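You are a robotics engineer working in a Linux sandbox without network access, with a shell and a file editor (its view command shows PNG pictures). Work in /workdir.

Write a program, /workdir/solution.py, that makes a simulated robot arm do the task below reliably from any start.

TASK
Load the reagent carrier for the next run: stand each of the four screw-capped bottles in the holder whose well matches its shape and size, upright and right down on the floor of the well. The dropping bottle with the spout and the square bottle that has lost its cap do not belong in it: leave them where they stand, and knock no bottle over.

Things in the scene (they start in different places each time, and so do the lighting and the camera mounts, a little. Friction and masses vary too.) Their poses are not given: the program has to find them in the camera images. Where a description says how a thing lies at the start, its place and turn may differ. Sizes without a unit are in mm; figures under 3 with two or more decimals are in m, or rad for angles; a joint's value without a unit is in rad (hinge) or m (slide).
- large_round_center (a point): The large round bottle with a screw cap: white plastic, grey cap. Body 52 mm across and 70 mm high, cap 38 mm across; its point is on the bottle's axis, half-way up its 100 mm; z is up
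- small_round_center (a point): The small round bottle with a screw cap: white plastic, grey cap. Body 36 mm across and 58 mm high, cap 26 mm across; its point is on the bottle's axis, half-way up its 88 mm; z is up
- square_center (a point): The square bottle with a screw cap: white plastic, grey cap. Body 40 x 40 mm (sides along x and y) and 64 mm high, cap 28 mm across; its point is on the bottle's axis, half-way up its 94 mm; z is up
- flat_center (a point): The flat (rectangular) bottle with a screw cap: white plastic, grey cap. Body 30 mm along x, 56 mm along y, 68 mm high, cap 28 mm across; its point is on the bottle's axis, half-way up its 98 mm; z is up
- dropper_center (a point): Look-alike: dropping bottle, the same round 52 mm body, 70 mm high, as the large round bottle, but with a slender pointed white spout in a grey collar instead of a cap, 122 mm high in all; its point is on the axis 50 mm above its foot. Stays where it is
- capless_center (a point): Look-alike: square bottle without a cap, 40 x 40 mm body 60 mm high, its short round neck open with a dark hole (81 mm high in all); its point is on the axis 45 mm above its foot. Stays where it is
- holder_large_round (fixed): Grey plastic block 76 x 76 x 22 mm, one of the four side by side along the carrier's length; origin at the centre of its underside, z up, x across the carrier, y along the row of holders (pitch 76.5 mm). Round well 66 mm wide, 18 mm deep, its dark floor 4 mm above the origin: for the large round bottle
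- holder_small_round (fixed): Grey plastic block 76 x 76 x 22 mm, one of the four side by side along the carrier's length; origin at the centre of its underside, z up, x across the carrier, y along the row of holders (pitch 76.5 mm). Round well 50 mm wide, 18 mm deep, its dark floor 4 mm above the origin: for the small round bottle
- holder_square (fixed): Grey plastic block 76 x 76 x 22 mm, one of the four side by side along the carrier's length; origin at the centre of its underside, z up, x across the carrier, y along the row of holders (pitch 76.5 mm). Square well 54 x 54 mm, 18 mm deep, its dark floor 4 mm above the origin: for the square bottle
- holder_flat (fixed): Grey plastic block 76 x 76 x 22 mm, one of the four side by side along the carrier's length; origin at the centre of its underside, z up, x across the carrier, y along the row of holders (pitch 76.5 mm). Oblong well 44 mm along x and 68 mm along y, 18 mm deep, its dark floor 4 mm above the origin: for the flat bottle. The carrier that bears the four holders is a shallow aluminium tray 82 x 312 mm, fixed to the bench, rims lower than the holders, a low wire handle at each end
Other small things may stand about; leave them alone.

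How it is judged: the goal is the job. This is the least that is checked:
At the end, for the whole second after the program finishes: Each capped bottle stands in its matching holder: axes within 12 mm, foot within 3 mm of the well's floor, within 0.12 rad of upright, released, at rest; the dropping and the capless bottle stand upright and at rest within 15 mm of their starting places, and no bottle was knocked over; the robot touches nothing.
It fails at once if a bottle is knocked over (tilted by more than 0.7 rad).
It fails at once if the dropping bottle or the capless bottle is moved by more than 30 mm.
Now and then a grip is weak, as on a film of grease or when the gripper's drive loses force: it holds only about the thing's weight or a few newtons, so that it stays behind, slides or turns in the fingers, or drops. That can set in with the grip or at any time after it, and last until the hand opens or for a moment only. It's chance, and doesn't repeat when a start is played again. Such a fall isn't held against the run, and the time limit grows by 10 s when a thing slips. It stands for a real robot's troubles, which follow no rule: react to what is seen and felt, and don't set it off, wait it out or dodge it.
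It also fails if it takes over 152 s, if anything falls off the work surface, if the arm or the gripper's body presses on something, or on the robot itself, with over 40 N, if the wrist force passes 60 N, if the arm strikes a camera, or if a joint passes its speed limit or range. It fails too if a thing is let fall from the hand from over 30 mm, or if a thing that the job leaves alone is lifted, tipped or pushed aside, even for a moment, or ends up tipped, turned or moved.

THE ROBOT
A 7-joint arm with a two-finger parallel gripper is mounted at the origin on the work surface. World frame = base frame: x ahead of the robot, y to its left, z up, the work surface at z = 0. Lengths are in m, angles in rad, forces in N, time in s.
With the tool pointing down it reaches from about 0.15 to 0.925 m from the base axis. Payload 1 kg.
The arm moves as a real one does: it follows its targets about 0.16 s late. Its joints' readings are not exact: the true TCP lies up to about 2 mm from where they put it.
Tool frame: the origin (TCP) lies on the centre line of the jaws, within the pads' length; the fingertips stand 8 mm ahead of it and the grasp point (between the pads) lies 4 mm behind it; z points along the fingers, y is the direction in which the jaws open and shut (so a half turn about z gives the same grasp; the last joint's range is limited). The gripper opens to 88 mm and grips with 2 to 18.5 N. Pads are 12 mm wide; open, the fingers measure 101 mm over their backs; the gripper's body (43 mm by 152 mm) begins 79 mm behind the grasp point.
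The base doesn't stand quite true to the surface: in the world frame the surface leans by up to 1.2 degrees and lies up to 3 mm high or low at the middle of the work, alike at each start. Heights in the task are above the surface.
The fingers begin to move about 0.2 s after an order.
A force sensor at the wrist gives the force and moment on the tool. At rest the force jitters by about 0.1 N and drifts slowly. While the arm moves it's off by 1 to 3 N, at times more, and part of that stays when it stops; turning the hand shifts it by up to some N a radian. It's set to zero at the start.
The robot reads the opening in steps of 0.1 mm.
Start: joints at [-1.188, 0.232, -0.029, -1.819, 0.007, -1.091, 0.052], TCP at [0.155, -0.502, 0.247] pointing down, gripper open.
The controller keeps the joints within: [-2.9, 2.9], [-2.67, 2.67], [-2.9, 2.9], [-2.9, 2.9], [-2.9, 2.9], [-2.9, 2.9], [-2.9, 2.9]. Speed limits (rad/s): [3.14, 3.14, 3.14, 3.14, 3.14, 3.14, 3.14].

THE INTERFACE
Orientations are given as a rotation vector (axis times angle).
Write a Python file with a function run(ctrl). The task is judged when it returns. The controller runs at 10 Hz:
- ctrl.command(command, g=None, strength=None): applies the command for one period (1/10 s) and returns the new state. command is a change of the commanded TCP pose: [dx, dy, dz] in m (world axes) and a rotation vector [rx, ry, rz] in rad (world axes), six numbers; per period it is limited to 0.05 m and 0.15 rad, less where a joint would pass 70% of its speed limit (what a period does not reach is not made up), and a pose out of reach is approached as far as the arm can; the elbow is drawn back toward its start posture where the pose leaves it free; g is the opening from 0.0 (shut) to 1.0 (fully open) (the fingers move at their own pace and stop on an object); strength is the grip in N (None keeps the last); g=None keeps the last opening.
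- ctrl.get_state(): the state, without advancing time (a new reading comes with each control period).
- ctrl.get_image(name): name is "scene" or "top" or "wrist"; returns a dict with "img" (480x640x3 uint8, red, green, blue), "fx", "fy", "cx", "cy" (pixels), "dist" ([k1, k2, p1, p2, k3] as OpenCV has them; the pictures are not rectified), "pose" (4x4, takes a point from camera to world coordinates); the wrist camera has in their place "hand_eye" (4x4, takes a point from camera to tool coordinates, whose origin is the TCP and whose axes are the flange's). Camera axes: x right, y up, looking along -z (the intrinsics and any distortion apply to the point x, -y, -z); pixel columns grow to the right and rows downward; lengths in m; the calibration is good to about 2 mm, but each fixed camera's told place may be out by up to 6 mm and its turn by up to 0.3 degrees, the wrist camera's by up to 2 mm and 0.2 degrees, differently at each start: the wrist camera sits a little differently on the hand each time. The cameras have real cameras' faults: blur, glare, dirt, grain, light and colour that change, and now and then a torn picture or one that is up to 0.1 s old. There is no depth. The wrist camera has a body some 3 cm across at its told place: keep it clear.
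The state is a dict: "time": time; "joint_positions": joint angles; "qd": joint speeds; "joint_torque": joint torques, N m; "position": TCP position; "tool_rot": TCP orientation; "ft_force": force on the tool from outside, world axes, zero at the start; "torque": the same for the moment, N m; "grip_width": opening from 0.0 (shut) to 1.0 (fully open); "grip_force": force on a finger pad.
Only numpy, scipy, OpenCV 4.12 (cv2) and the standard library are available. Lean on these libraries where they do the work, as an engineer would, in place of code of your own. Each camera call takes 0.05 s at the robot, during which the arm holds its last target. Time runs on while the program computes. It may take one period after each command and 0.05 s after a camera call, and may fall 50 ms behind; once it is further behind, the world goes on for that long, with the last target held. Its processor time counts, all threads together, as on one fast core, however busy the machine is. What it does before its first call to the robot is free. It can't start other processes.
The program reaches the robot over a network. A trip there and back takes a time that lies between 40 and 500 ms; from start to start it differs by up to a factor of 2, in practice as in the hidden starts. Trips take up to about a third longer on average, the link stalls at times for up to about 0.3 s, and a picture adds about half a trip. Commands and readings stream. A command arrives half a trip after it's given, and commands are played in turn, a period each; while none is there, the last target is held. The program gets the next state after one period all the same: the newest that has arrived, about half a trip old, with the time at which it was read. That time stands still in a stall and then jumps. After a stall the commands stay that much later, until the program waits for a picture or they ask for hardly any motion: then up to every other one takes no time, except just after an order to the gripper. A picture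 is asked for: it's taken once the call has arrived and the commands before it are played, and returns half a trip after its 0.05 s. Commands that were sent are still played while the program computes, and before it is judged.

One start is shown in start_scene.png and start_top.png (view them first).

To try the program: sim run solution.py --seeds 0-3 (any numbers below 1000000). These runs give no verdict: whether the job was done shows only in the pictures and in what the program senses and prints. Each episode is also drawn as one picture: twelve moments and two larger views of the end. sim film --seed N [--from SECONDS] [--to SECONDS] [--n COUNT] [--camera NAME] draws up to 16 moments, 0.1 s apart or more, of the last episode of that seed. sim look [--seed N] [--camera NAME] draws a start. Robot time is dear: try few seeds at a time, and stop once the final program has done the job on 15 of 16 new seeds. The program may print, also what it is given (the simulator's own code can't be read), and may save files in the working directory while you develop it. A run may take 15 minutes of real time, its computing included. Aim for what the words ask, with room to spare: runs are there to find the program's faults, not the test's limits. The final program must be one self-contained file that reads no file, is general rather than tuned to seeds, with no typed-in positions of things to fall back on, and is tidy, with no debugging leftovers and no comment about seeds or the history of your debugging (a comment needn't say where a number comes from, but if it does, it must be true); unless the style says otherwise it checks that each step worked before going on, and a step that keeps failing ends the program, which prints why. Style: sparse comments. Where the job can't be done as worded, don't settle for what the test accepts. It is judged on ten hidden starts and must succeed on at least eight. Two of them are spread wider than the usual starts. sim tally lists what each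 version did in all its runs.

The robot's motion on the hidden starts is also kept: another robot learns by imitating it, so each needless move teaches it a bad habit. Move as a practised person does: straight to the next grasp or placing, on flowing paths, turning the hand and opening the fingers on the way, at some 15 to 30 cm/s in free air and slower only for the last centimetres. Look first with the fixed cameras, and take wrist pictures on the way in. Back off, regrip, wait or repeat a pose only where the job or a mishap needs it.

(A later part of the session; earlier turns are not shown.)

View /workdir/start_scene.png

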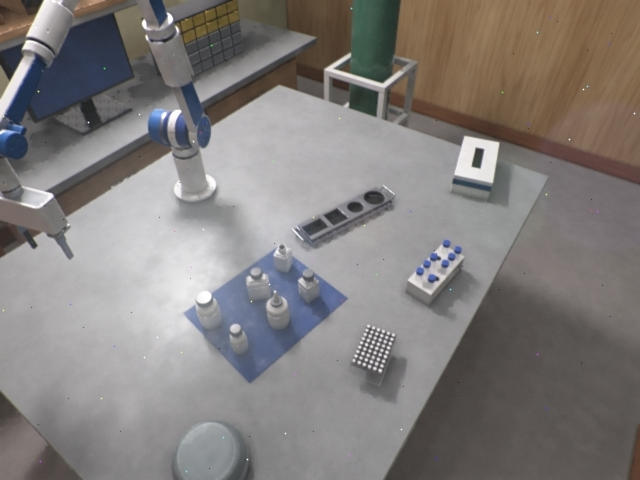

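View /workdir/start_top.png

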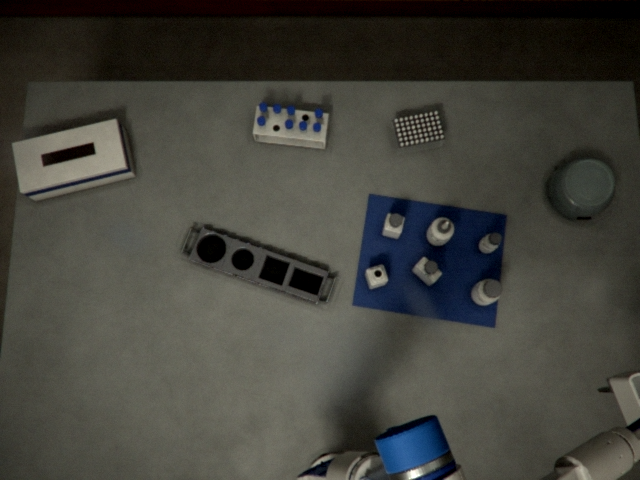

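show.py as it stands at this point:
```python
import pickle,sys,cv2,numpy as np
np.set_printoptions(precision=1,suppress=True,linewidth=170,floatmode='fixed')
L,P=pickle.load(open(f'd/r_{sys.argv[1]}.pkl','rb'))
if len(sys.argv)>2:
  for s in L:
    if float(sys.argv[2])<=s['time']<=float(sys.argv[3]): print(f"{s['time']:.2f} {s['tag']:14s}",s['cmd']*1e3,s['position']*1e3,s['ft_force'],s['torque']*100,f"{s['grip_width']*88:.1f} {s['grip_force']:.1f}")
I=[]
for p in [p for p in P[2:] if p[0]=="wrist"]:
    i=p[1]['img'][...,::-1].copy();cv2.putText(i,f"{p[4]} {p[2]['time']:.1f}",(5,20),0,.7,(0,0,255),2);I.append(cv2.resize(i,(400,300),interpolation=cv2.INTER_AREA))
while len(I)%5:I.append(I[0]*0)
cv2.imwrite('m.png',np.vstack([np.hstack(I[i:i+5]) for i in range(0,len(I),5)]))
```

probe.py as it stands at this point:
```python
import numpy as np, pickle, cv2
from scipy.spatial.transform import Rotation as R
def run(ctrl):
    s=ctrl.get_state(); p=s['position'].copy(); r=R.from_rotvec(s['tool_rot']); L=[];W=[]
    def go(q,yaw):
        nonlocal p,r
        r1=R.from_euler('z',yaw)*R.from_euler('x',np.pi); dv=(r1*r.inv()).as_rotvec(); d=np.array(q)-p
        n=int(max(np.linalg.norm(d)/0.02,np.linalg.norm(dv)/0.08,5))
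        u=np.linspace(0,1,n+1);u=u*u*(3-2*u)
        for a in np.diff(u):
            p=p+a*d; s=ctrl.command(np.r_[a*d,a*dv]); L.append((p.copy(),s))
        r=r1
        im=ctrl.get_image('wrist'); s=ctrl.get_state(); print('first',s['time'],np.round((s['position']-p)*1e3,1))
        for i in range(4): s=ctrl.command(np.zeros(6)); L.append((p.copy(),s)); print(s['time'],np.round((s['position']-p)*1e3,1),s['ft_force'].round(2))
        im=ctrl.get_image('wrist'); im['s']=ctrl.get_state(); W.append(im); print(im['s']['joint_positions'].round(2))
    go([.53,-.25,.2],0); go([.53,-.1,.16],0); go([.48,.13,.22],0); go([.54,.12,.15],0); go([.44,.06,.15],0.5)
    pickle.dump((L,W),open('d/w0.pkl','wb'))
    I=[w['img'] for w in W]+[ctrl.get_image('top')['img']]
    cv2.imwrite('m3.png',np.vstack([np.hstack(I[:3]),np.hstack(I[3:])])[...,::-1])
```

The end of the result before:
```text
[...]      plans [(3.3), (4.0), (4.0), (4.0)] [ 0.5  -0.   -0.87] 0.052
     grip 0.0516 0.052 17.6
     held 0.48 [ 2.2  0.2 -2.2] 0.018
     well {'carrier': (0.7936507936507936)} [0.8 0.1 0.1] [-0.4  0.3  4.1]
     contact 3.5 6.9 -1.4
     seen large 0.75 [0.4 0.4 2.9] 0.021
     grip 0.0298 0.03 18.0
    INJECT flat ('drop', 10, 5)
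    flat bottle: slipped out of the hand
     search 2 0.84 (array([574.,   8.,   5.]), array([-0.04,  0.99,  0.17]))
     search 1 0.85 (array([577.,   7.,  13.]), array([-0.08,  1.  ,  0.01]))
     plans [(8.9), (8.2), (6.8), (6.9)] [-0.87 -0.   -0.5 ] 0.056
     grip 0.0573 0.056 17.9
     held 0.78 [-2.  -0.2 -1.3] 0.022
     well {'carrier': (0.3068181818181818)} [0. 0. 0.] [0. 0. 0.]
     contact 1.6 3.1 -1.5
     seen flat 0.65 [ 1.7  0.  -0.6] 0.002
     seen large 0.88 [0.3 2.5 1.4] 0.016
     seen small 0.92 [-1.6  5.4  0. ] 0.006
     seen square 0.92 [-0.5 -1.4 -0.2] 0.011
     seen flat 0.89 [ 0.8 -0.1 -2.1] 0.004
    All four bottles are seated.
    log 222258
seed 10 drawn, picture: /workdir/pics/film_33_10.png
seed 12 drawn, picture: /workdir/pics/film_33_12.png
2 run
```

```bash
cd /workdir; python3 show.py 239143 5 9 | cut -c1-130;
```

View /workdir/m.png

View /workdir/pics/film_33_12.png

```text
5.02 square take    [439.4 127.1  45.9] [438.8 126.4  47.4] [-0.2 -0.4 -0.2] [-0.1  0.6  2.4] 64.0 0.0
5.12 square take    [439.4 127.1  45.9] [438.3 126.3  46.4] [-0.2 -0.6 -0.3] [-0.5  1.5  0.6] 58.8 0.0
5.22 square take    [439.4 127.1  45.9] [438.6 126.2  46.4] [-0.2 -1.2  0.1] [-10.1   2.2   1.6] 42.3 0.3
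5.32 square take    [439.4 127.1  45.9] [438.8 126.4  46.4] [-0.3 -0.8  0.7] [-7.2 11.1 -0.9] 39.8 18.0
5.42 square carry   [439.4 127.1  47.6] [439.0 126.5  46.4] [-0.2 -0.5 -0.4] [-4.7  6.7  1.0] 39.8 18.0
5.52 square carry   [439.4 127.1  57.2] [439.2 126.7  46.7] [ 0.2  0.0 -1.5] [ 2.0 -0.6  1.3] 39.8 18.0
5.62 square carry   [439.4 127.1  75.1] [438.4 126.4  49.9] [-0.3  0.1 -2.1] [0.6 0.4 0.9] 39.8 18.0
5.72 square carry   [439.4 127.1  95.0] [438.5 126.4  61.1] [ 0.3 -0.5 -1.7] [0.5 2.0 2.1] 39.8 18.0
5.82 square carry   [440.8 124.5 114.9] [439.2 126.5  78.1] [-0.0 -1.1 -2.4] [0.4 0.1 1.0] 39.8 18.0
5.92 square carry   [446.2 114.5 134.5] [440.1 125.9  97.3] [ 0.3  0.6 -0.7] [2.7 3.3 1.3] 39.8 18.0
6.02 square carry   [455.9  96.4 149.2] [442.7 122.0 116.9] [-0.8  1.6 -0.3] [4.8 2.0 1.5] 39.9 10.7
6.12 square carry   [467.4  74.9 154.5] [449.0 111.3 134.8] [-1.0 -0.7 -2.3] [4.6 3.2 1.9] 39.8 18.0
6.22 square carry   [479.1  53.1 154.8] [458.8  94.3 147.4] [-1.2 -1.9 -2.0] [3.8 2.2 1.7] 39.8 18.0
6.32 square carry   [490.7  31.4 154.8] [469.9  73.9 153.9] [ 1.6 -1.2 -3.3] [-0.7  1.5  1.2] 39.8 18.0
6.42 square carry   [502.3   9.7 154.8] [481.1  52.4 155.9] [ 0.1 -0.9 -2.5] [1.2 2.6 1.6] 39.8 18.0
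6.52 square carry   [513.9 -12.0 152.2] [492.5  30.8 156.3] [ 0.8 -0.6 -1.7] [-0.1  2.7  1.7] 39.8 18.0
6.62 square carry   [524.0 -30.7 141.0] [504.3   9.1 155.5] [-0.3  0.3 -1.2] [0.7 1.0 0.8] 39.8 18.0
6.72 square carry   [529.9 -41.7 122.3] [515.6 -11.6 150.6] [ 0.8 -0.9  0.3] [-2.9  1.9  1.6] 39.8 18.0
6.82 square carry   [531.6 -44.9 104.4] [524.7 -28.3 138.6] [ 0.4 -1.1 -0.5] [-4.8 -1.8  1.5] 39.8 18.0
6.92 square carry   [531.6 -45.0  94.9] [529.7 -38.5 122.1] [ 0.8 -0.9 -1.2] [-2.9  1.8  1.6] 39.8 18.0
7.02 square carry   [531.6 -45.0  93.2] [532.3 -42.6 107.6] [ 0.5 -0.3 -2.1] [-1.2  0.8  2.0] 39.8 18.0
7.13 square carry   [531.6 -45.0  93.2] [531.7 -44.6  97.7] [ 0.4 -0.6 -2.0] [-0.9  2.3  1.7] 39.8 18.0
7.23 square lower   [532.5 -45.1  90.6] [531.9 -45.5  95.3] [ 0.3 -1.0 -1.5] [1.1 2.1 3.0] 39.8 18.0
7.33 square lower   [534.8 -45.4  83.8] [532.7 -45.6  93.8] [ 0.2 -0.4 -0.7] [-0.8  2.4  1.2] 39.8 18.0
7.43 square lower   [535.1 -45.4  76.8] [534.1 -45.7  89.9] [-0.0 -0.9 -1.7] [0.3 0.5 1.8] 39.8 18.0
7.53 square lower   [535.1 -45.4  70.0] [534.7 -45.8  83.4] [-0.1 -0.4  0.0] [0.4 0.2 1.7] 39.8 18.0
7.63 square lower   [535.1 -45.4  67.4] [534.9 -45.9  76.4] [ 0.4 -0.7 -1.4] [0.3 2.4 2.2] 39.8 18.0
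7.73 square lower   [535.1 -45.4  66.2] [534.7 -45.8  70.9] [ 0.2 -0.6 -0.8] [0.2 1.5 2.3] 39.8 18.0
7.83 square lower   [535.1 -45.4  65.0] [534.9 -45.8  68.1] [ 0.4 -0.8 -1.5] [-0.5  1.0  0.5] 39.8 18.0
7.93 square lower   [535.1 -45.4  63.8] [535.2 -45.8  66.6] [ 0.2 -0.9 -1.3] [-0.4  3.0  1.5] 39.8 18.0
8.03 square lower   [535.1 -45.4  62.6] [535.2 -45.8  65.4] [ 0.0 -0.7 -1.4] [-0.1  1.5  0.9] 39.8 18.0
8.13 square lower   [535.1 -45.4  61.4] [535.2 -45.8  64.2] [-0.3  0.1  0.8] [ 5.6 -2.1  0.6] 39.8 18.0
8.23 square lower   [535.1 -45.4  60.2] [535.7 -45.6  64.0] [-1.2  0.7  8.4] [ 7.1 29.5 -1.5] 39.8 18.0
8.33 square lower   [535.1 -45.4  62.5] [535.7 -45.6  64.0] [-3.7  1.3 13.8] [15.0 65.9 -0.1] 39.8 18.0
8.43 square open    [535.1 -45.4  62.5] [535.7 -45.6  64.0] [-2.1  1.0 10.3] [ 8.0 48.9 -1.6] 39.8 18.0
8.53 square open    [535.1 -45.4  62.5] [535.7 -45.6  64.0] [-1.2  0.2  6.5] [ 2.7 27.3 -0.5] 39.8 18.0
8.63 square open    [535.1 -45.4  62.5] [535.4 -45.7  63.5] [-0.1 -0.3  0.7] [-0.0  0.6  2.2] 44.9 0.0
8.73 square open    [535.1 -45.4  62.5] [534.8 -45.9  62.7] [ 0.1 -0.4  0.1] [-0.8  1.8  1.4] 54.5 0.0
8.85 square open    [535.1 -45.4  62.5] [534.5 -45.9  62.4] [-0.2 -0.4 -0.2] [1.1 2.2 0.5] 55.9 0.0
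8.95 small go       [535.1 -45.4  64.4] [534.4 -45.9  62.4] [-0.0 -0.5 -0.1] [0.2 2.4 0.7] 56.0 0.0
```

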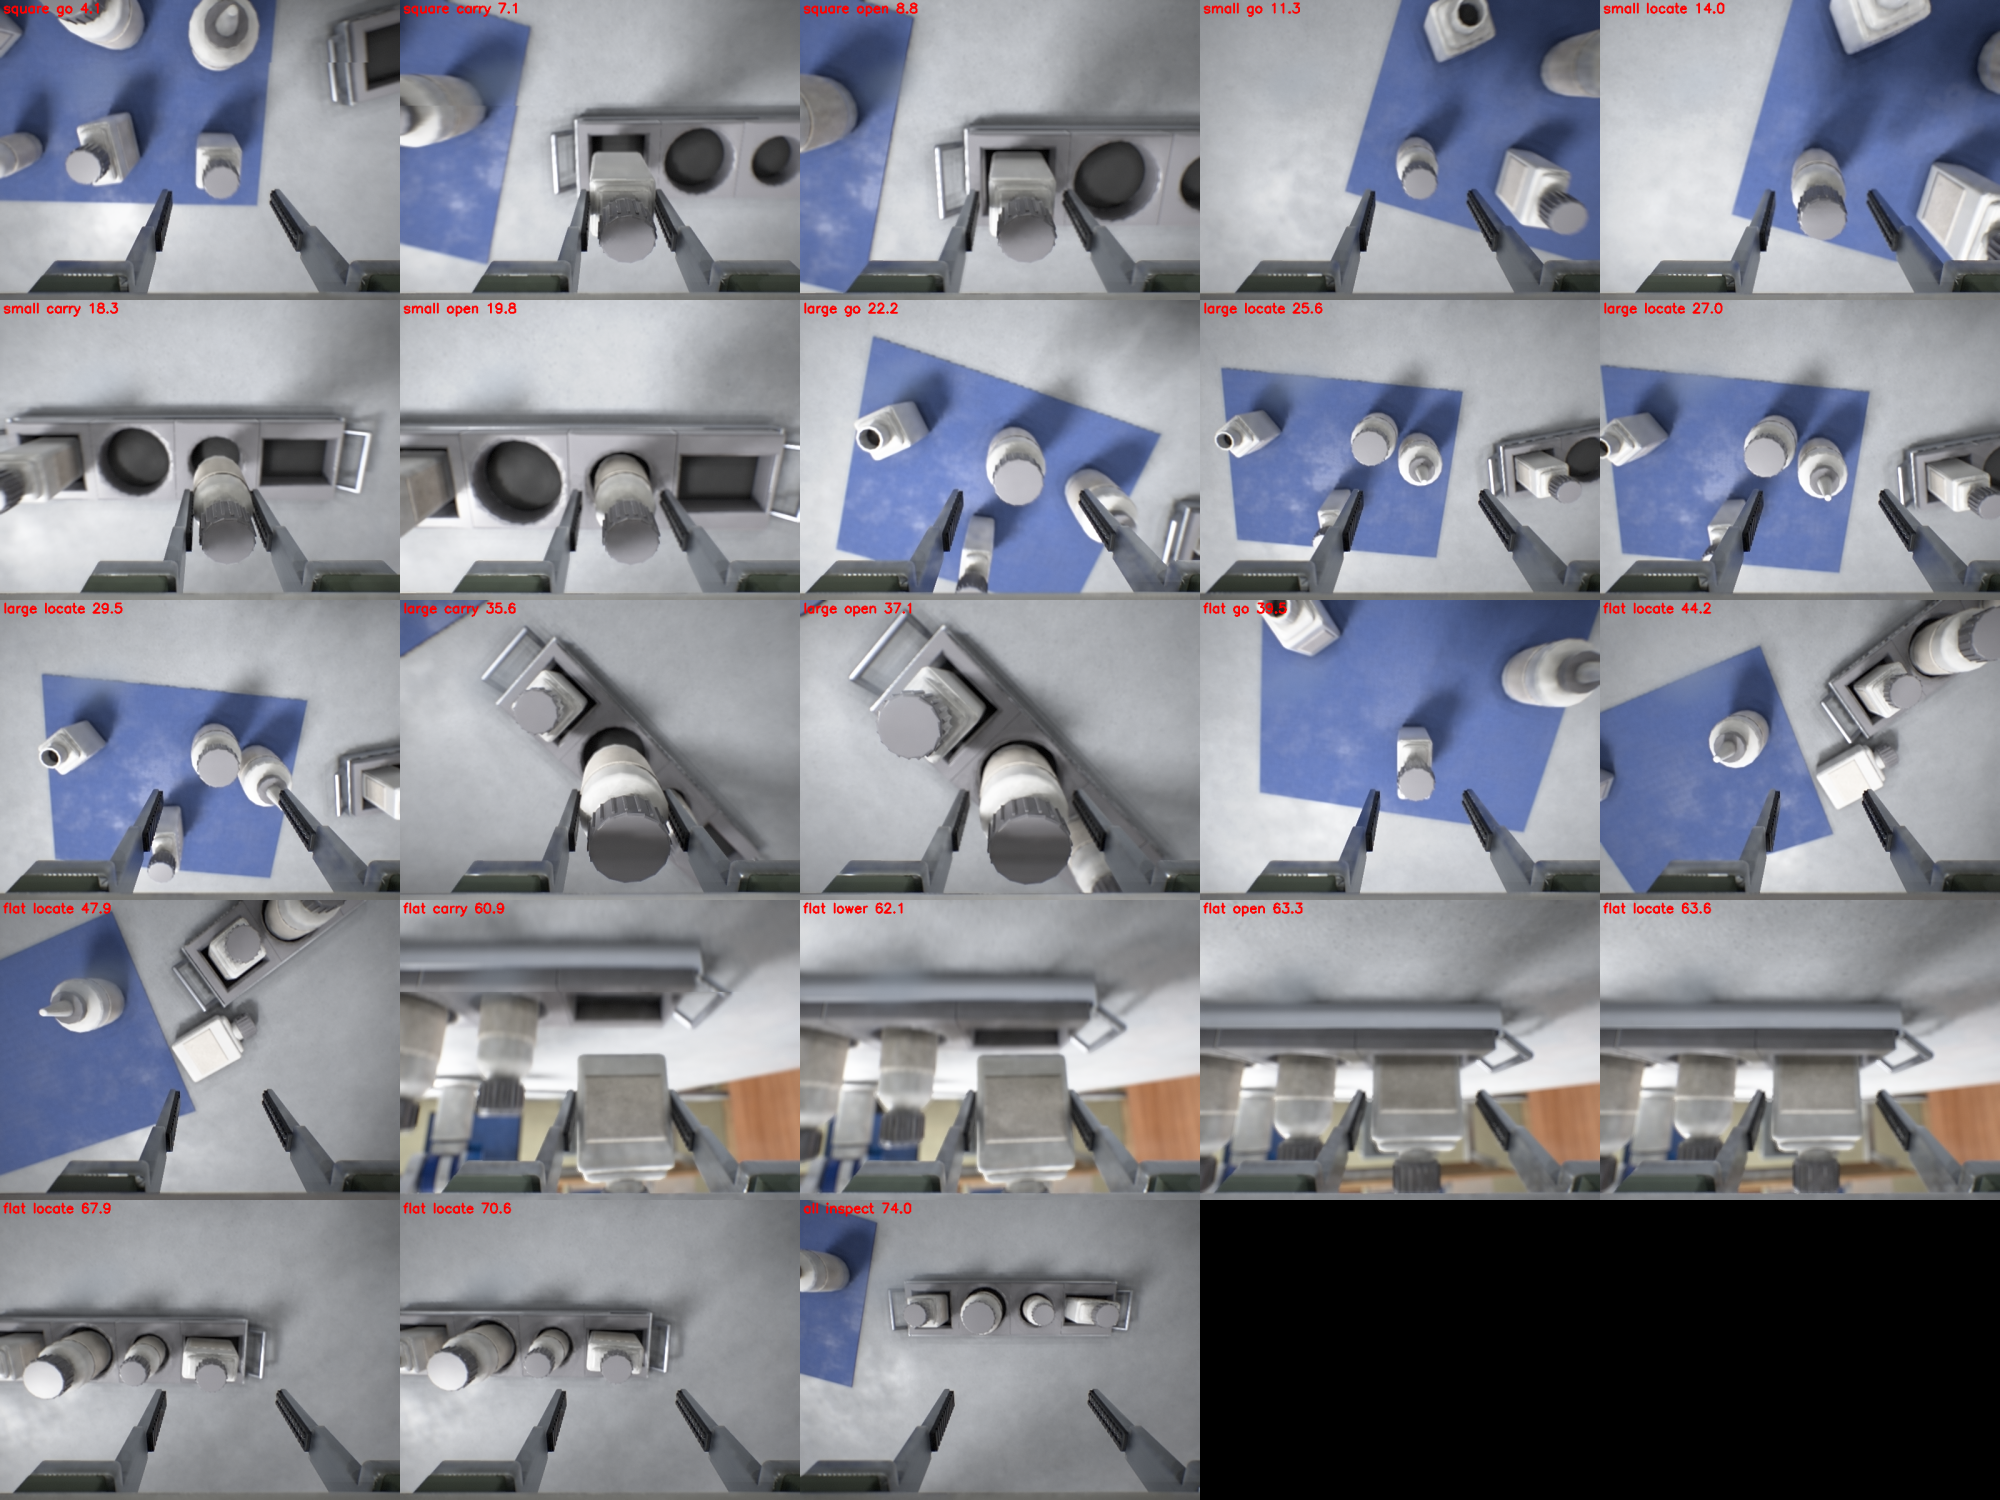

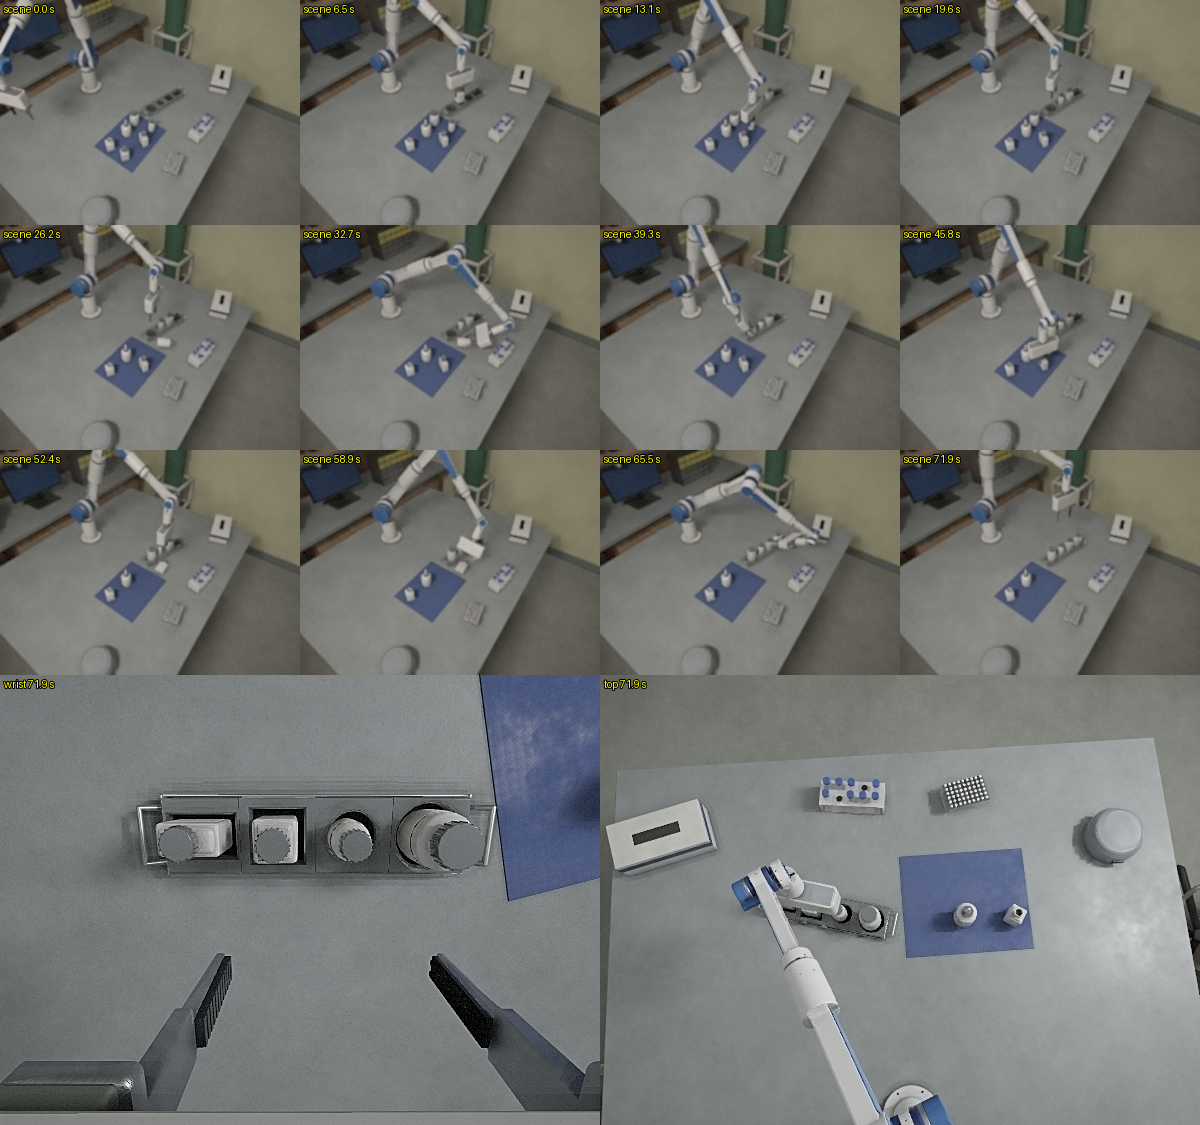

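```bash
cd /workdir; mkdir -p e; cat > probe.py <<'E'
import pickle
def run(ctrl):
    D={n:ctrl.get_image(n) for n in ['top','scene']}
    k=int(abs(D['top']['pose'][0,3]*1e6));pickle.dump(D,open('e/%d.pkl'%k,'wb'));print(k)
E
sim run probe.py --seeds 100-139 | grep -v peaks | paste - - - | awk '/seed/{gsub(":","",$2); print $2,$NF}' | while read s k; do mv e/$k.pkl e/s$s.pkl; done; for i in $(seq 0 15); do cp d/f$i.pkl e/s$i.pkl; done
cat > t6.py <<'E'
import pickle,glob,time,sys
exec(open('vis.py').read()+open('mot.py').read())
np.set_printoptions(precision=2,suppress=True,linewidth=150)
class Fake:
    def __init__(s,D): s.D=D
    def look(s,n): return View(n,s.D[n])
out=[];res={}
shrink=float(sys.argv[1]) if len(sys.argv)>1 else 0
_fm=find_mat
def find_mat(t):
    m=_fm(t);c=m.mean(0);return c+(m-c)*(1-shrink)
for s in list(range(100,140))+list(range(16)):
    D=pickle.load(open(f'e/s{s}.pkl','rb'));DBG.clear();print(s,end=' ')
    try: S=survey(Fake(D))
    except Failure as e: print('FAIL',e);continue
    print('     ',[d for d in DBG if len(d)==2],end=' ')
    res[s]={n:S[n] for n in SHAPES}
    P=np.array([S[n][:2] for n in SHAPES]);d=norm(P[:,None]-P,axis=2)+np.eye(6);print('mind',round(d.min(),3),S['carrier'])
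    v=View('top',D['top']);im=cv2.resize(D['top']['img'],None,fx=2,fy=2,interpolation=cv2.INTER_CUBIC)[...,::-1].copy()
    im=cv2.convertScaleAbs(im,alpha=min(2,120/im[300:700,300:1000].mean()))
    for n in SHAPES: cv2.putText(im,n,tuple((S.pixels(v,n,np.zeros((1,3)))[0]*2+[-22,38]).astype(int)),0,.45,(0,255,255))
    u,w=(v.project(v.mount,S.mat.mean(0)[None])[0]*2).astype(int);out.append(im[w-130:w+120,u-160:u+160])
if not shrink:
    pickle.dump(res,open('res.pkl','wb'));cv2.imwrite('m.png',np.vstack([np.hstack(out[i:i+6]) for i in range(0,42,6)]))
else:
    r=pickle.load(open('res.pkl','rb'));print('DIFF',[(s,round(e,3)) for s in res if (e:=max(norm((res[s][n]-r[s][n])[:2]) for n in SHAPES))>.004])
E
OMP_NUM_THREADS=1 python3 t6.py | sed 's/np.float..//g' | paste - -;  OMP_NUM_THREADS=1 python3 t6.py 0.15 | grep -E "FAIL|DIFF"
```

View /workdir/m.png

```text
100 survey [1.   1.   0.95 0.93] {'large': (0.33836406), 'square': (1.029521)}	      [('car', 0.97), ('margin', 115)] mind 0.107 [ 0.53 -0.23  0.29]
101 survey [1.   1.   0.96 0.94] {'large': (0.4186447), 'square': (1.1803025)}	      [('car', 0.96), ('margin', 171)] mind 0.11 [ 0.59  0.22 -0.09]
102 survey [1.   1.   0.95 0.9 ] {'large': (0.2361114), 'square': (0.8812721)}	      [('car', 0.97), ('margin', 121)] mind 0.099 [ 0.51 -0.16  0.05]
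103 survey [1.   1.   0.97 0.96] {'large': (0.4793387), 'square': (1.2041513)}	      [('car', 0.96), ('margin', 127)] mind 0.093 [0.54 0.24 0.11]
104 survey [1.   1.   0.97 0.95] {'large': (0.3158563), 'square': (1.0569121)}	      [('car', 0.98), ('margin', 149)] mind 0.101 [ 0.49 -0.2  -0.06]
105 survey [1.   1.   0.94 0.97] {'large': (0.2829659), 'square': (0.81856954)}	      [('car', 0.97), ('margin', 148)] mind 0.098 [ 0.57 -0.24  0.03]
106 survey [1.   1.   0.95 0.95] {'large': (0.4659446), 'square': (1.4065182)}	      [('car', 0.98), ('margin', 141)] mind 0.108 [ 0.52  0.19 -0.22]
107 survey [1.   1.   0.97 0.97] {'large': (0.22813085), 'square': (1.1753364)}	      [('car', 0.97), ('margin', 167)] mind 0.093 [ 0.52 -0.25  0.34]
108 survey [1.   0.98 0.92 0.92] {'large': (0.29220736), 'square': (1.1002162)}	      [('car', 0.97), ('margin', 126)] mind 0.098 [ 0.49 -0.22  0.28]
109 survey [1.   1.   0.93 0.96] {'large': (0.39270467), 'square': (1.2544982)}	      [('car', 0.96), ('margin', 134)] mind 0.093 [0.53 0.16 0.  ]
110 survey [1.   0.99 0.94 0.92] {'large': (0.24243304), 'square': (0.90297884)}	      [('car', 0.96), ('margin', 173)] mind 0.093 [0.51 0.21 0.14]
111 survey [1.   1.   0.96 0.92] {'large': (0.25943112), 'square': (1.1247404)}	      [('car', 0.97), ('margin', 162)] mind 0.095 [ 0.49 -0.18  0.32]
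112 survey [1.   0.96 0.94 0.92] {'large': (0.2852004), 'square': (1.3410048)}	      [('car', 0.97), ('margin', 139)] mind 0.103 [ 0.52 -0.24 -0.17]
113 survey [1.   1.   0.96 0.93] {'large': (0.3378326), 'square': (1.1216731)}	      [('car', 0.97), ('margin', 165)] mind 0.097 [ 0.51 -0.23 -0.23]
114 survey [1.   1.   0.84 0.95] {'large': (0.3209477), 'square': (1.1285131)}	      [('car', 0.97), ('margin', 119)] mind 0.094 [0.53 0.16 0.01]
115 survey [1.   0.93 0.96 0.93] {'large': (0.4225054), 'square': (1.1106243)}	      [('car', 0.95), ('margin', 170)] mind 0.101 [ 0.5   0.18 -0.06]
116 survey [1.   1.   0.97 0.96] {'large': (0.3191543), 'square': (0.9553286)}	      [('car', 0.96), ('margin', 100)] mind 0.096 [ 0.51 -0.24  0.03]
117 survey [1.   0.94 0.92 0.95] {'large': (0.13894704), 'square': (1.035625)}	      [('car', 0.98), ('margin', 125)] mind 0.095 [ 0.48 -0.22 -0.08]
118 survey [1.   1.   0.97 0.96] {'large': (0.28835273), 'square': (1.0764513)}	      [('car', 0.96), ('margin', 148)] mind 0.101 [0.49 0.21 0.3 ]
119 survey [1.   1.   0.95 0.94] {'large': (0.33336252), 'square': (0.94310516)}	      [('car', 0.97), ('margin', 116)] mind 0.106 [ 0.54 -0.23 -0.34]
120 survey [1.   1.   0.97 0.97] {'large': (0.24100955), 'square': (1.0663064)}	      [('car', 0.97), ('margin', 149)] mind 0.092 [ 0.55 -0.24 -0.09]
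121 survey [1.   1.   0.88 0.96] {'large': (0.28208503), 'square': (1.1521919)}	      [('car', 0.98), ('margin', 159)] mind 0.086 [ 0.53 -0.25 -0.08]
122 survey [1.   1.   0.94 0.97] {'large': (0.31842458), 'square': (1.131795)}	      [('car', 0.97), ('margin', 121)] mind 0.103 [ 0.52 -0.17 -0.3 ]
123 survey [1.   0.97 0.95 0.97] {'large': (0.3014771), 'square': (0.8419747)}	      [('car', 0.98), ('margin', 107)] mind 0.093 [ 0.55  0.25 -0.16]
124 survey [1.   0.99 0.96 0.97] {'large': (0.35309833), 'square': (1.0519919)}	      [('car', 0.97), ('margin', 139)] mind 0.096 [0.49 0.2  0.06]
125 survey [1.   1.   0.89 0.95] {'large': (0.27293313), 'square': (0.8032908)}	      [('car', 0.97), ('margin', 35)] mind 0.105 [ 0.5  -0.14  0.26]
126 survey [1.   0.99 0.95 0.96] {'large': (0.22522962), 'square': (0.9063876)}	      [('car', 0.97), ('margin', 93)] mind 0.1 [ 0.54 -0.2   0.31]
127 survey [1.   0.99 0.96 0.95] {'large': (0.31276688), 'square': (1.1032411)}	      [('car', 0.97), ('margin', 161)] mind 0.107 [ 0.47 -0.17  0.22]
128 survey [1.   0.98 0.96 0.95] {'large': (0.4103053), 'square': (1.1662799)}	      [('car', 0.97), ('margin', 141)] mind 0.098 [0.56 0.19 0.24]
129 survey [1.   0.99 0.97 0.93] {'large': (0.4399686), 'square': (1.2174367)}	      [('car', 0.94), ('margin', 162)] mind 0.099 [ 0.49  0.15 -0.1 ]
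130 survey [1.   1.   0.97 0.96] {'large': (0.30237824), 'square': (1.1205349)}	      [('car', 0.97), ('margin', 103)] mind 0.107 [0.52 0.24 0.01]
131 survey [1.   1.   0.97 0.95] {'large': (0.23753162), 'square': (0.9231628)}	      [('car', 0.97), ('margin', 167)] mind 0.098 [ 0.54 -0.13  0.06]
132 survey [1.   1.   0.94 0.97] {'large': (0.40350896), 'square': (1.210744)}	      [('car', 0.97), ('margin', 148)] mind 0.103 [0.48 0.21 0.31]
133 survey [1.   1.   0.93 0.96] {'large': (0.477586), 'square': (1.4177557)}	      [('car', 0.97), ('margin', 132)] mind 0.098 [ 0.55 -0.16  0.26]
134 survey [1.   1.   0.87 0.93] {'large': (0.3907795), 'square': (1.2863024)}	      [('car', 0.97), ('margin', 165)] mind 0.098 [0.57 0.15 0.11]
135 survey [1.   1.   0.97 0.97] {'large': (0.4379738), 'square': (1.4708582)}	      [('car', 0.96), ('margin', 154)] mind 0.096 [ 0.51 -0.2   0.01]
136 survey [1.   1.   0.97 0.97] {'large': (0.26867026), 'square': (1.0226022)}	      [('car', 0.96), ('margin', 175)] mind 0.107 [ 0.55 -0.21 -0.2 ]
137 survey [1.   1.   0.93 0.95] {'large': (0.33913684), 'square': (0.9807615)}	      [('car', 0.97), ('margin', 122)] mind 0.1 [ 0.56 -0.25 -0.11]
138 survey [1.   1.   0.95 0.89] {'large': (0.2754621), 'square': (0.81721675)}	      [('car', 0.97), ('margin', 43)] mind 0.097 [ 0.56 -0.17 -0.23]
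139 survey [1.   0.94 0.84 0.96] {'large': (0.42985386), 'square': (0.8298432)}	      [('car', 0.97), ('margin', 98)] mind 0.103 [ 0.54 -0.25 -0.19]
0 survey [1.   1.   0.96 0.96] {'large': (0.39725566), 'square': (1.0380552)}	      [('car', 0.96), ('margin', 59)] mind 0.097 [ 0.59 -0.24  0.16]
1 survey [1.   1.   0.97 0.97] {'large': (0.37330988), 'square': (1.1878686)}	      [('car', 0.96), ('margin', 164)] mind 0.108 [ 0.55  0.25 -0.06]
2 survey [1.   1.   0.87 0.95] {'large': (0.38903373), 'square': (1.0823569)}	      [('car', 0.97), ('margin', 145)] mind 0.101 [ 0.56 -0.18 -0.31]
3 survey [1.   0.99 0.97 0.95] {'large': (0.36685324), 'square': (1.2283523)}	      [('car', 0.98), ('margin', 146)] mind 0.092 [ 0.47  0.24 -0.24]
4 survey [1.   1.   0.97 0.96] {'large': (0.27785733), 'square': (0.9415704)}	      [('car', 0.97), ('margin', 71)] mind 0.105 [ 0.5  -0.16 -0.23]
5 survey [1.   1.   0.97 0.96] {'large': (0.37449583), 'square': (1.1948599)}	      [('car', 0.97), ('margin', 193)] mind 0.091 [ 0.48  0.22 -0.32]
6 survey [1.   1.   0.96 0.95] {'large': (0.266235), 'square': (1.0442666)}	      [('car', 0.97), ('margin', 175)] mind 0.096 [ 0.55 -0.17 -0.12]
7 survey [1.   0.99 0.91 0.97] {'large': (0.45890832), 'square': (1.3383564)}	      [('car', 0.96), ('margin', 179)] mind 0.095 [0.52 0.17 0.23]
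8 survey [1.   0.99 0.97 0.97] {'large': (0.18246758), 'square': (1.1025171)}	      [('car', 0.97), ('margin', 179)] mind 0.112 [ 0.56 -0.22 -0.09]
9 survey [1.   1.   0.96 0.96] {'large': (0.27305883), 'square': (1.0183033)}	      [('car', 0.97), ('margin', 164)] mind 0.096 [0.48 0.18 0.29]
10 survey [1.   1.   0.97 0.96] {'large': (0.3670103), 'square': (0.93977946)}	      [('car', 0.97), ('margin', 152)] mind 0.101 [ 0.56 -0.15  0.24]
11 survey [1.   1.   0.97 0.95] {'large': (0.2885568), 'square': (0.7646788)}	      [('car', 0.93), ('margin', 160)] mind 0.1 [ 0.47 -0.21 -0.26]
12 survey [1.   0.97 0.96 0.97] {'large': (0.36822176), 'square': (1.1949549)}	      [('car', 0.97), ('margin', 151)] mind 0.091 [ 0.51  0.18 -0.27]
13 survey [1.   1.   0.97 0.97] {'large': (0.42556316), 'square': (1.1666163)}	      [('car', 0.97), ('margin', 143)] mind 0.099 [ 0.5   0.24 -0.35]
14 survey [1.   0.98 0.93 0.96] {'large': (0.3907461), 'square': (1.2246995)}	      [('car', 0.97), ('margin', 141)] mind 0.107 [0.59 0.22 0.16]
15 survey [1.   1.   0.96 0.95] {'large': (0.26943678), 'square': (1.0242891)}	      [('car', 0.97), ('margin', 151)] mind 0.102 [ 0.55 -0.25 -0.11]
DIFF [(108, np.float64(0.009))]
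```

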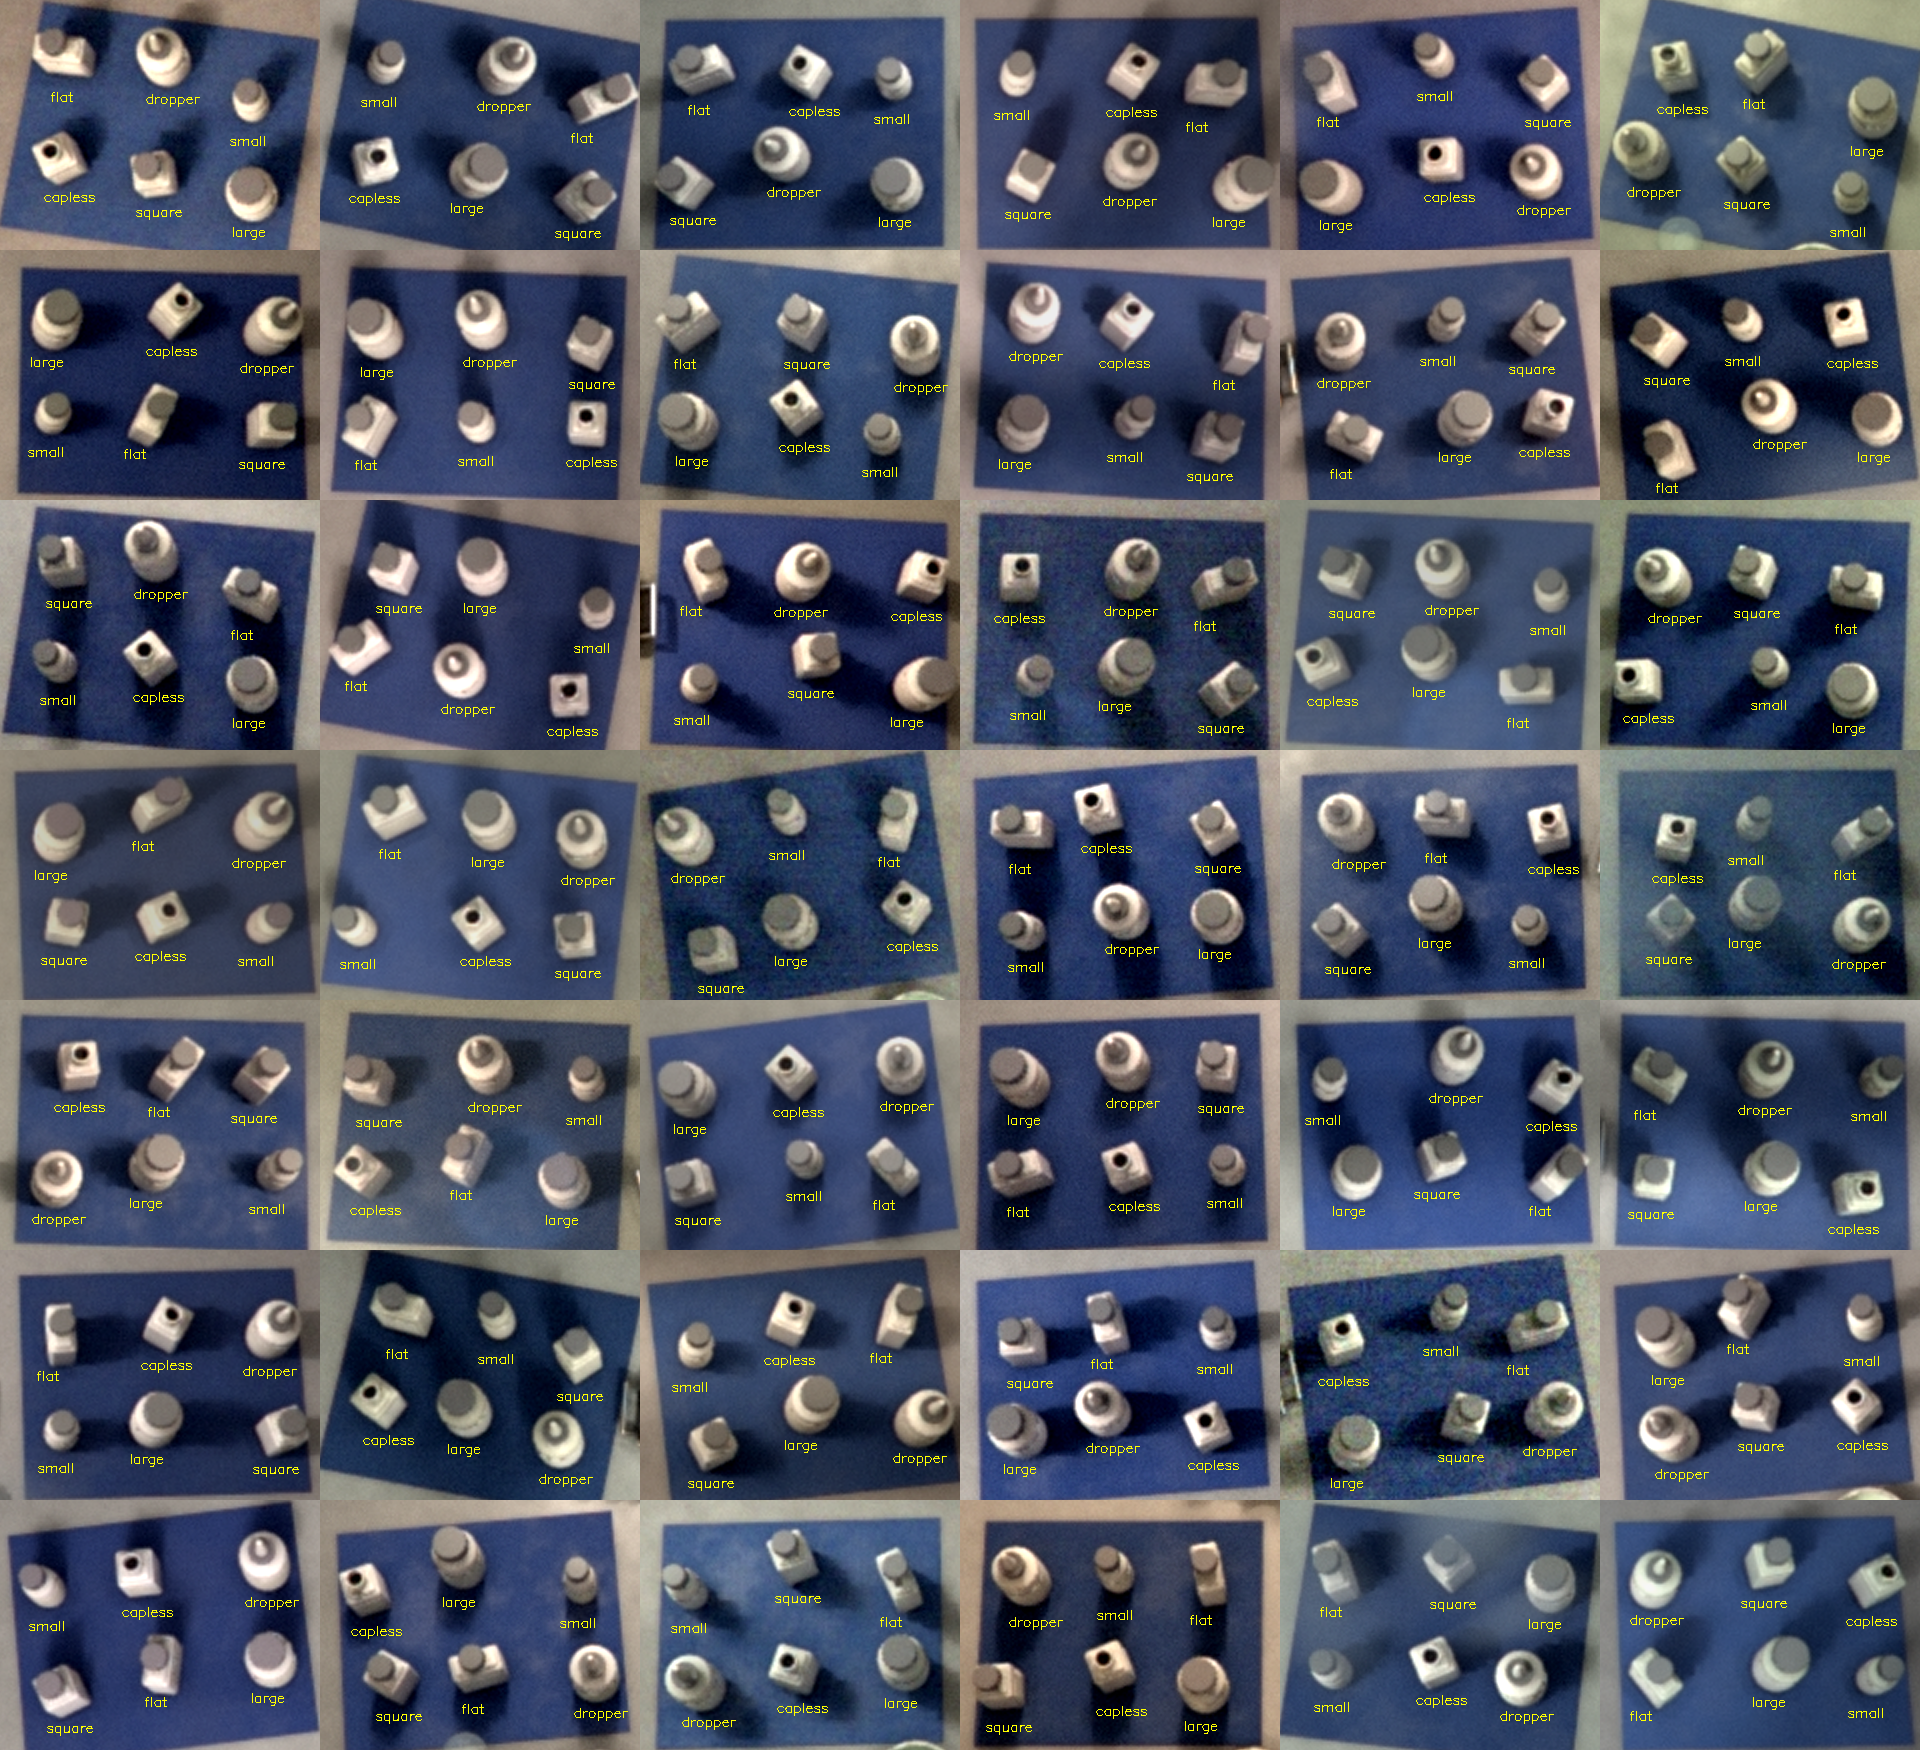

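```bash
cd /workdir; cat > t7.py <<'E'
import pickle,sys,io,contextlib
exec(open('vis.py').read()+open('mot.py').read())
class Fake:
    def __init__(s,D): s.D=D
    def look(s,n): return View(n,s.D[n])
w=float(sys.argv[1])
def mat_evidence(view, camera, mat):
    region = np.zeros(view.grey.shape, np.uint8)
    fill(region, view.project(camera, mat))
    region = cv2.erode(region, np.ones((5, 5)))
    a,b=(i/np.median(i[region>0]) for i in (view.blueness,view.blue))
    return np.clip(3 * (0.45 - np.maximum(a,w*b)), -1, 1) * region
r=pickle.load(open('res.pkl','rb'));rng=np.random.default_rng(0)
for amp in (0,60):
  M=[];bad=[]
  for s in list(range(100,140))+list(range(16)):
    D=pickle.load(open(f'e/s{s}.pkl','rb'));DBG.clear()
    v=View('top',D['top']);c=v.project(v.mount,np.r_[r[s]['square'][:2]+rng.normal(0,.04,2),0][None])[0]
    Y,X=np.mgrid[:480,:640];D['top']['img']=np.clip(D['top']['img']+(amp*v.brightness/100*np.exp(-((X-c[0])**2+(Y-c[1])**2)/2/30**2))[...,None],0,255).astype(np.uint8)
    try:
        with contextlib.redirect_stdout(io.StringIO()): S=survey(Fake(D))
        if max(norm(S[n][:2]-r[s][n][:2]) for n in SHAPES)>.008: bad.append((s,'wrong'))
        M+=[d[1] for d in DBG if d[0]=='margin']
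    except Failure as e: bad.append((s,str(e)[:12]))
  print(w,amp,sorted(M)[:6],bad)
E
for w in 0 0.6 0.8 1; do OMP_NUM_THREADS=1 python3 t7.py $w & done; wait
```

```text
1.0 0 [7, 17, 40, 54, 61, 68] [(123, 'not all six '), (125, 'not all six '), (138, 'wrong')]
1.0 60 [23, 30, 37, 42, 46, 48] [(100, 'not all six '), (113, 'wrong'), (114, 'not all six '), (123, 'not all six '), (125, 'not all six '), (138, 'wrong'), (0, 'not all six '), (9, 'not all six ')]
0.8 0 [1, 17, 57, 57, 58, 65] []
0.8 60 [3, 49, 53, 69, 69, 79] [(113, 'wrong'), (125, 'not all six '), (9, 'not all six ')]
0.0 0 [35, 43, 59, 71, 93, 98] []
0.0 60 [9, 29, 33, 53, 59, 77] []
0.6 0 [32, 35, 56, 68, 78, 90] []
0.6 60 [4, 24, 41, 59, 73, 75] []
```

```bash
cd /workdir; cat vis.py mot.py > dev.py; cat >> dev.py <<'E'
_l=Job.lower
Job.lower=lambda s,goal: _l(s,raised(goal,-0.02))-0.02
_o=Job.order
Job.order=lambda s:_o(s)[:3]
E
sim run dev.py --seeds 13 | sed 's/np.float..//g' | grep -v hover | cut -c1-160; python3 show.py 236695 0 99 | grep -E "lower|open" | awk '{print}' | cut -c1-125 | sed -n 1,45p
```

```text
seed 13: ran (24.97 s, 0.83 s of it while the program computed)
  peaks (forces smoothed over 0.04 s; joint_speed as a share of its limit): {'wrist_N': 37.03, 'joint_speed': 0.26}
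  printed:
    survey [1.   1.   0.97 0.97] {'large': (0.42556316), 'square': (1.1666163)}
     grip 0.0354 0.036 18.0
     held 0.78 [0.3 0.  2.7] 0.003
     well {'carrier': (0.8771929824561403)} [-0.7 -1.7  0.1] [0.2 0.3 1.8]
     contact 19.3 35.7 -0.2
     seen small 0.5 [ 1.7 -0.1  1.4] 0.015
     grip 0.0398 0.04 18.0
     held 0.81 [-2.3 -0.1  0.2] 0.001
     well {'carrier': (0.8716216216216216)} [ 0.1 -1.1  0.5] [0.2 1.  0.6]
     contact 20.6 34.1 -1.1
     seen square 0.63 [0.7 0.7 1.3] 0.009
     grip 0.0514 0.052 18.0
     held 0.86 [ 0.4 -0.1  1.5] 0.005
     well {'carrier': (0.6907216494845361)} [-0.2  0.3 -0. ] [ 0.1 -0.5  1.6]
     contact 19.3 33.2 -1.5
     seen large 0.45 [-2.4 -0.1 -2.7] 0.009
    large bottle: not seen standing after release
     search 0 0.7 (array([452., 127.,   7.]), array([-0.02, -0.  ,  1.  ]))
    All four bottles are seated.
    log 236695
seed 13 drawn, picture: /workdir/pics/film_74_13.png
1 run
7.07 small lower    [483.5 201.5  90.3] [484.3 201.1  95.8] [ 0.4 -1.0 -0.8] [ 0.5  0.9 -0.5] 35.4 18.0
7.17 small lower    [483.2 200.9  82.9] [484.6 201.3  94.0] [ 0.3  0.2 -0.3] [-0.3  0.2  1.1] 35.4 18.0
7.27 small lower    [483.0 200.2  75.5] [484.4 201.0  89.6] [-0.1 -0.4 -0.3] [-0.0  1.0  0.9] 35.4 18.0
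7.37 small lower    [482.8 199.8  68.1] [483.7 200.2  82.5] [ 0.1 -0.6 -0.2] [ 1.0  1.2 -1.0] 35.4 18.0
7.47 small lower    [482.8 199.8  60.6] [483.2 199.6  74.9] [-0.0 -0.6  0.1] [-1.1  2.4  0.1] 35.4 18.0
7.57 small lower    [482.8 199.8  53.2] [482.9 199.4  67.4] [-0.3 -0.5 -0.2] [-0.1  0.6  1.0] 35.4 18.0
7.67 small lower    [482.8 199.8  45.8] [482.9 199.4  60.0] [ 0.2 -0.3 -0.1] [ 0.3 -0.6  0.6] 35.4 18.0
7.77 small lower    [482.8 199.8  38.4] [482.9 199.4  52.6] [ 1.1 -0.4 -0.1] [-0.1  2.1 -0.7] 35.4 18.0
7.87 small lower    [482.8 199.8  35.4] [484.3 199.4  49.8] [-10.0  -3.1  35.7] [-81.5 173.6  -3.5] 35.5 18.1
7.97 small lower    [482.8 199.8  48.3] [485.9 198.7  46.5] [-9.1 -4.5 36.6] [-86.9 164.3  -4.6] 35.5 18.0
8.07 small open     [482.8 199.8  48.3] [485.8 198.6  46.2] [-1.5 -2.8 10.7] [-47.5  22.5  -2.4] 35.5 18.0
8.17 small open     [482.8 199.8  48.3] [483.8 199.0  46.3] [ 1.4 -0.1  0.9] [ -1.7 -13.3   1.4] 35.5 18.0
8.27 small open     [482.8 199.8  48.3] [481.8 199.0  46.4] [ 0.4 -0.4  0.5] [ 0.7  1.2 -0.5] 40.5 0.0
8.37 small open     [482.8 199.8  48.3] [481.4 198.9  46.8] [ 0.3  0.1 -0.3] [-1.2  1.6  0.5] 50.4 0.0
8.48 small open     [482.8 199.8  48.3] [482.0 199.1  47.6] [ 0.4 -0.2 -0.2] [ 1.4  0.8 -1.3] 51.8 0.0
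13.92 square lower   [510.1 272.5  92.5] [510.4 272.7  97.1] [ 0.2 -0.2 -0.6] [-1.2  0.3  1.1] 39.8 18.0
14.02 square lower   [510.0 271.8  85.2] [510.7 272.7  95.8] [ 0.6 -0.2 -0.4] [-0.9  0.1 -0.3] 39.8 18.0
14.12 square lower   [510.0 271.1  77.8] [510.8 272.3  91.6] [ 0.2 -0.5 -0.2] [-0.0 -0.2  1.6] 39.8 18.0
14.22 square lower   [510.0 270.6  70.4] [510.4 271.4  84.7] [ 0.4 -0.1 -1.6] [0.7 1.8 1.1] 39.8 18.0
14.32 square lower   [510.0 270.6  63.0] [510.1 270.6  77.2] [ 0.0  0.1 -1.9] [-1.3  1.0  0.3] 39.8 18.0
14.42 square lower   [510.0 270.6  55.7] [510.0 270.3  69.7] [ 0.5 -0.3 -1.2] [-0.0 -1.2 -1.3] 39.8 18.0
14.52 square lower   [510.0 270.6  48.3] [510.0 270.2  62.4] [ 0.9 -0.1 -1.1] [-0.8 -2.1  0.7] 39.8 18.0
14.62 square lower   [510.0 270.6  40.9] [510.0 270.2  55.0] [ 1.5 -0.9 -1.3] [ 0.3 -0.5  1.4] 39.8 18.0
14.72 square lower   [510.0 270.6  38.0] [512.2 270.9  53.6] [-8.8 -3.5 34.1] [-77.7 150.7   0.5] 39.8 18.0
14.82 square lower   [510.0 270.6  52.1] [514.5 270.8  50.9] [-7.2 -4.3 33.7] [-83.9 120.3   0.0] 39.8 18.0
14.92 square open    [510.0 270.6  52.1] [514.6 270.7  50.7] [ 0.9 -1.6  9.3] [-36.8 -14.3   2.1] 39.8 18.0
15.02 square open    [510.0 270.6  52.1] [512.3 270.7  50.8] [ 1.3 -0.5  1.0] [  3.5 -12.5  -0.2] 39.8 18.0
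15.12 square open    [510.0 270.6  52.1] [510.0 270.3  50.7] [ 0.2 -0.5 -0.0] [-1.3  1.1  0.2] 44.9 0.0
15.22 square open    [510.0 270.6  52.1] [509.3 270.0  50.8] [ 0.4 -0.5  0.1] [-1.0  1.7 -1.1] 54.5 0.0
15.32 square open    [510.0 270.6  52.1] [509.0 269.7  51.2] [ 0.4 -0.3  0.1] [-0.1 -0.7  0.2] 55.9 0.0
20.46 large lower    [456.7 127.6  97.6] [457.4 127.0 102.9] [ 0.9 -0.6 -1.6] [-0.2  1.3  2.0] 51.4 18.0
20.56 large lower    [456.6 127.8  90.2] [457.7 127.0 101.0] [ 1.4 -0.5 -1.5] [-0.6  0.5  2.3] 51.4 18.0
20.66 large lower    [456.5 128.1  82.7] [457.6 127.2  96.6] [ 1.0 -0.4 -2.0] [0.3 2.7 1.9] 51.4 18.0
20.76 large lower    [456.4 128.3  75.3] [457.1 127.4  89.7] [-0.2 -1.7 -1.2] [0.4 1.1 4.6] 51.4 18.0
20.86 large lower    [456.4 128.3  67.9] [456.7 127.6  82.1] [ 0.6  0.3 -1.4] [0.1 0.4 1.8] 51.4 18.0
20.96 large lower    [456.4 128.3  60.4] [456.6 127.8  74.6] [ 1.3 -0.1 -1.1] [-0.1  1.7  1.5] 51.4 18.0
21.06 large lower    [456.4 128.3  53.0] [456.5 127.9  67.2] [ 1.1 -0.3 -1.8] [-0.2  0.4  2.3] 51.4 18.0
21.16 large lower    [456.4 128.3  45.6] [456.6 127.9  59.8] [ 1.1 -0.3 -1.8] [0.3 0.9 0.8] 51.4 18.0
21.26 large lower    [456.4 128.3  42.6] [458.5 128.3  56.9] [-7.7 -1.1 33.2] [-17.1 162.2   5.7] 51.4 18.0
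21.36 large lower    [456.4 128.3  55.4] [461.2 128.8  53.2] [-5.4 -0.9 33.6] [-9.1 96.1 11.4] 51.2 17.9
21.46 large open     [456.4 128.3  55.4] [461.4 128.8  53.1] [ 2.5 -0.4  3.4] [ -8.9 -32.7   2.0] 51.2 18.0
21.56 large open     [456.4 128.3  55.4] [457.6 128.2  53.2] [ 0.5 -0.3 -1.2] [ 0.7 -2.4  0.5] 51.2 17.9
21.66 large open     [456.4 128.3  55.4] [456.0 127.8  53.8] [ 0.7 -0.6 -0.3] [ 0.1 -0.8  2.5] 56.4 0.0
21.76 large open     [456.4 128.3  55.4] [455.7 127.6  54.4] [ 0.4 -0.7  0.3] [-0.4  0.2  1.7] 66.3 0.0
21.88 large open     [456.4 128.3  55.4] [455.4 127.4  54.8] [ 0.7 -0.5 -0.0] [-1.3  1.9  0.9] 67.9 0.0
```

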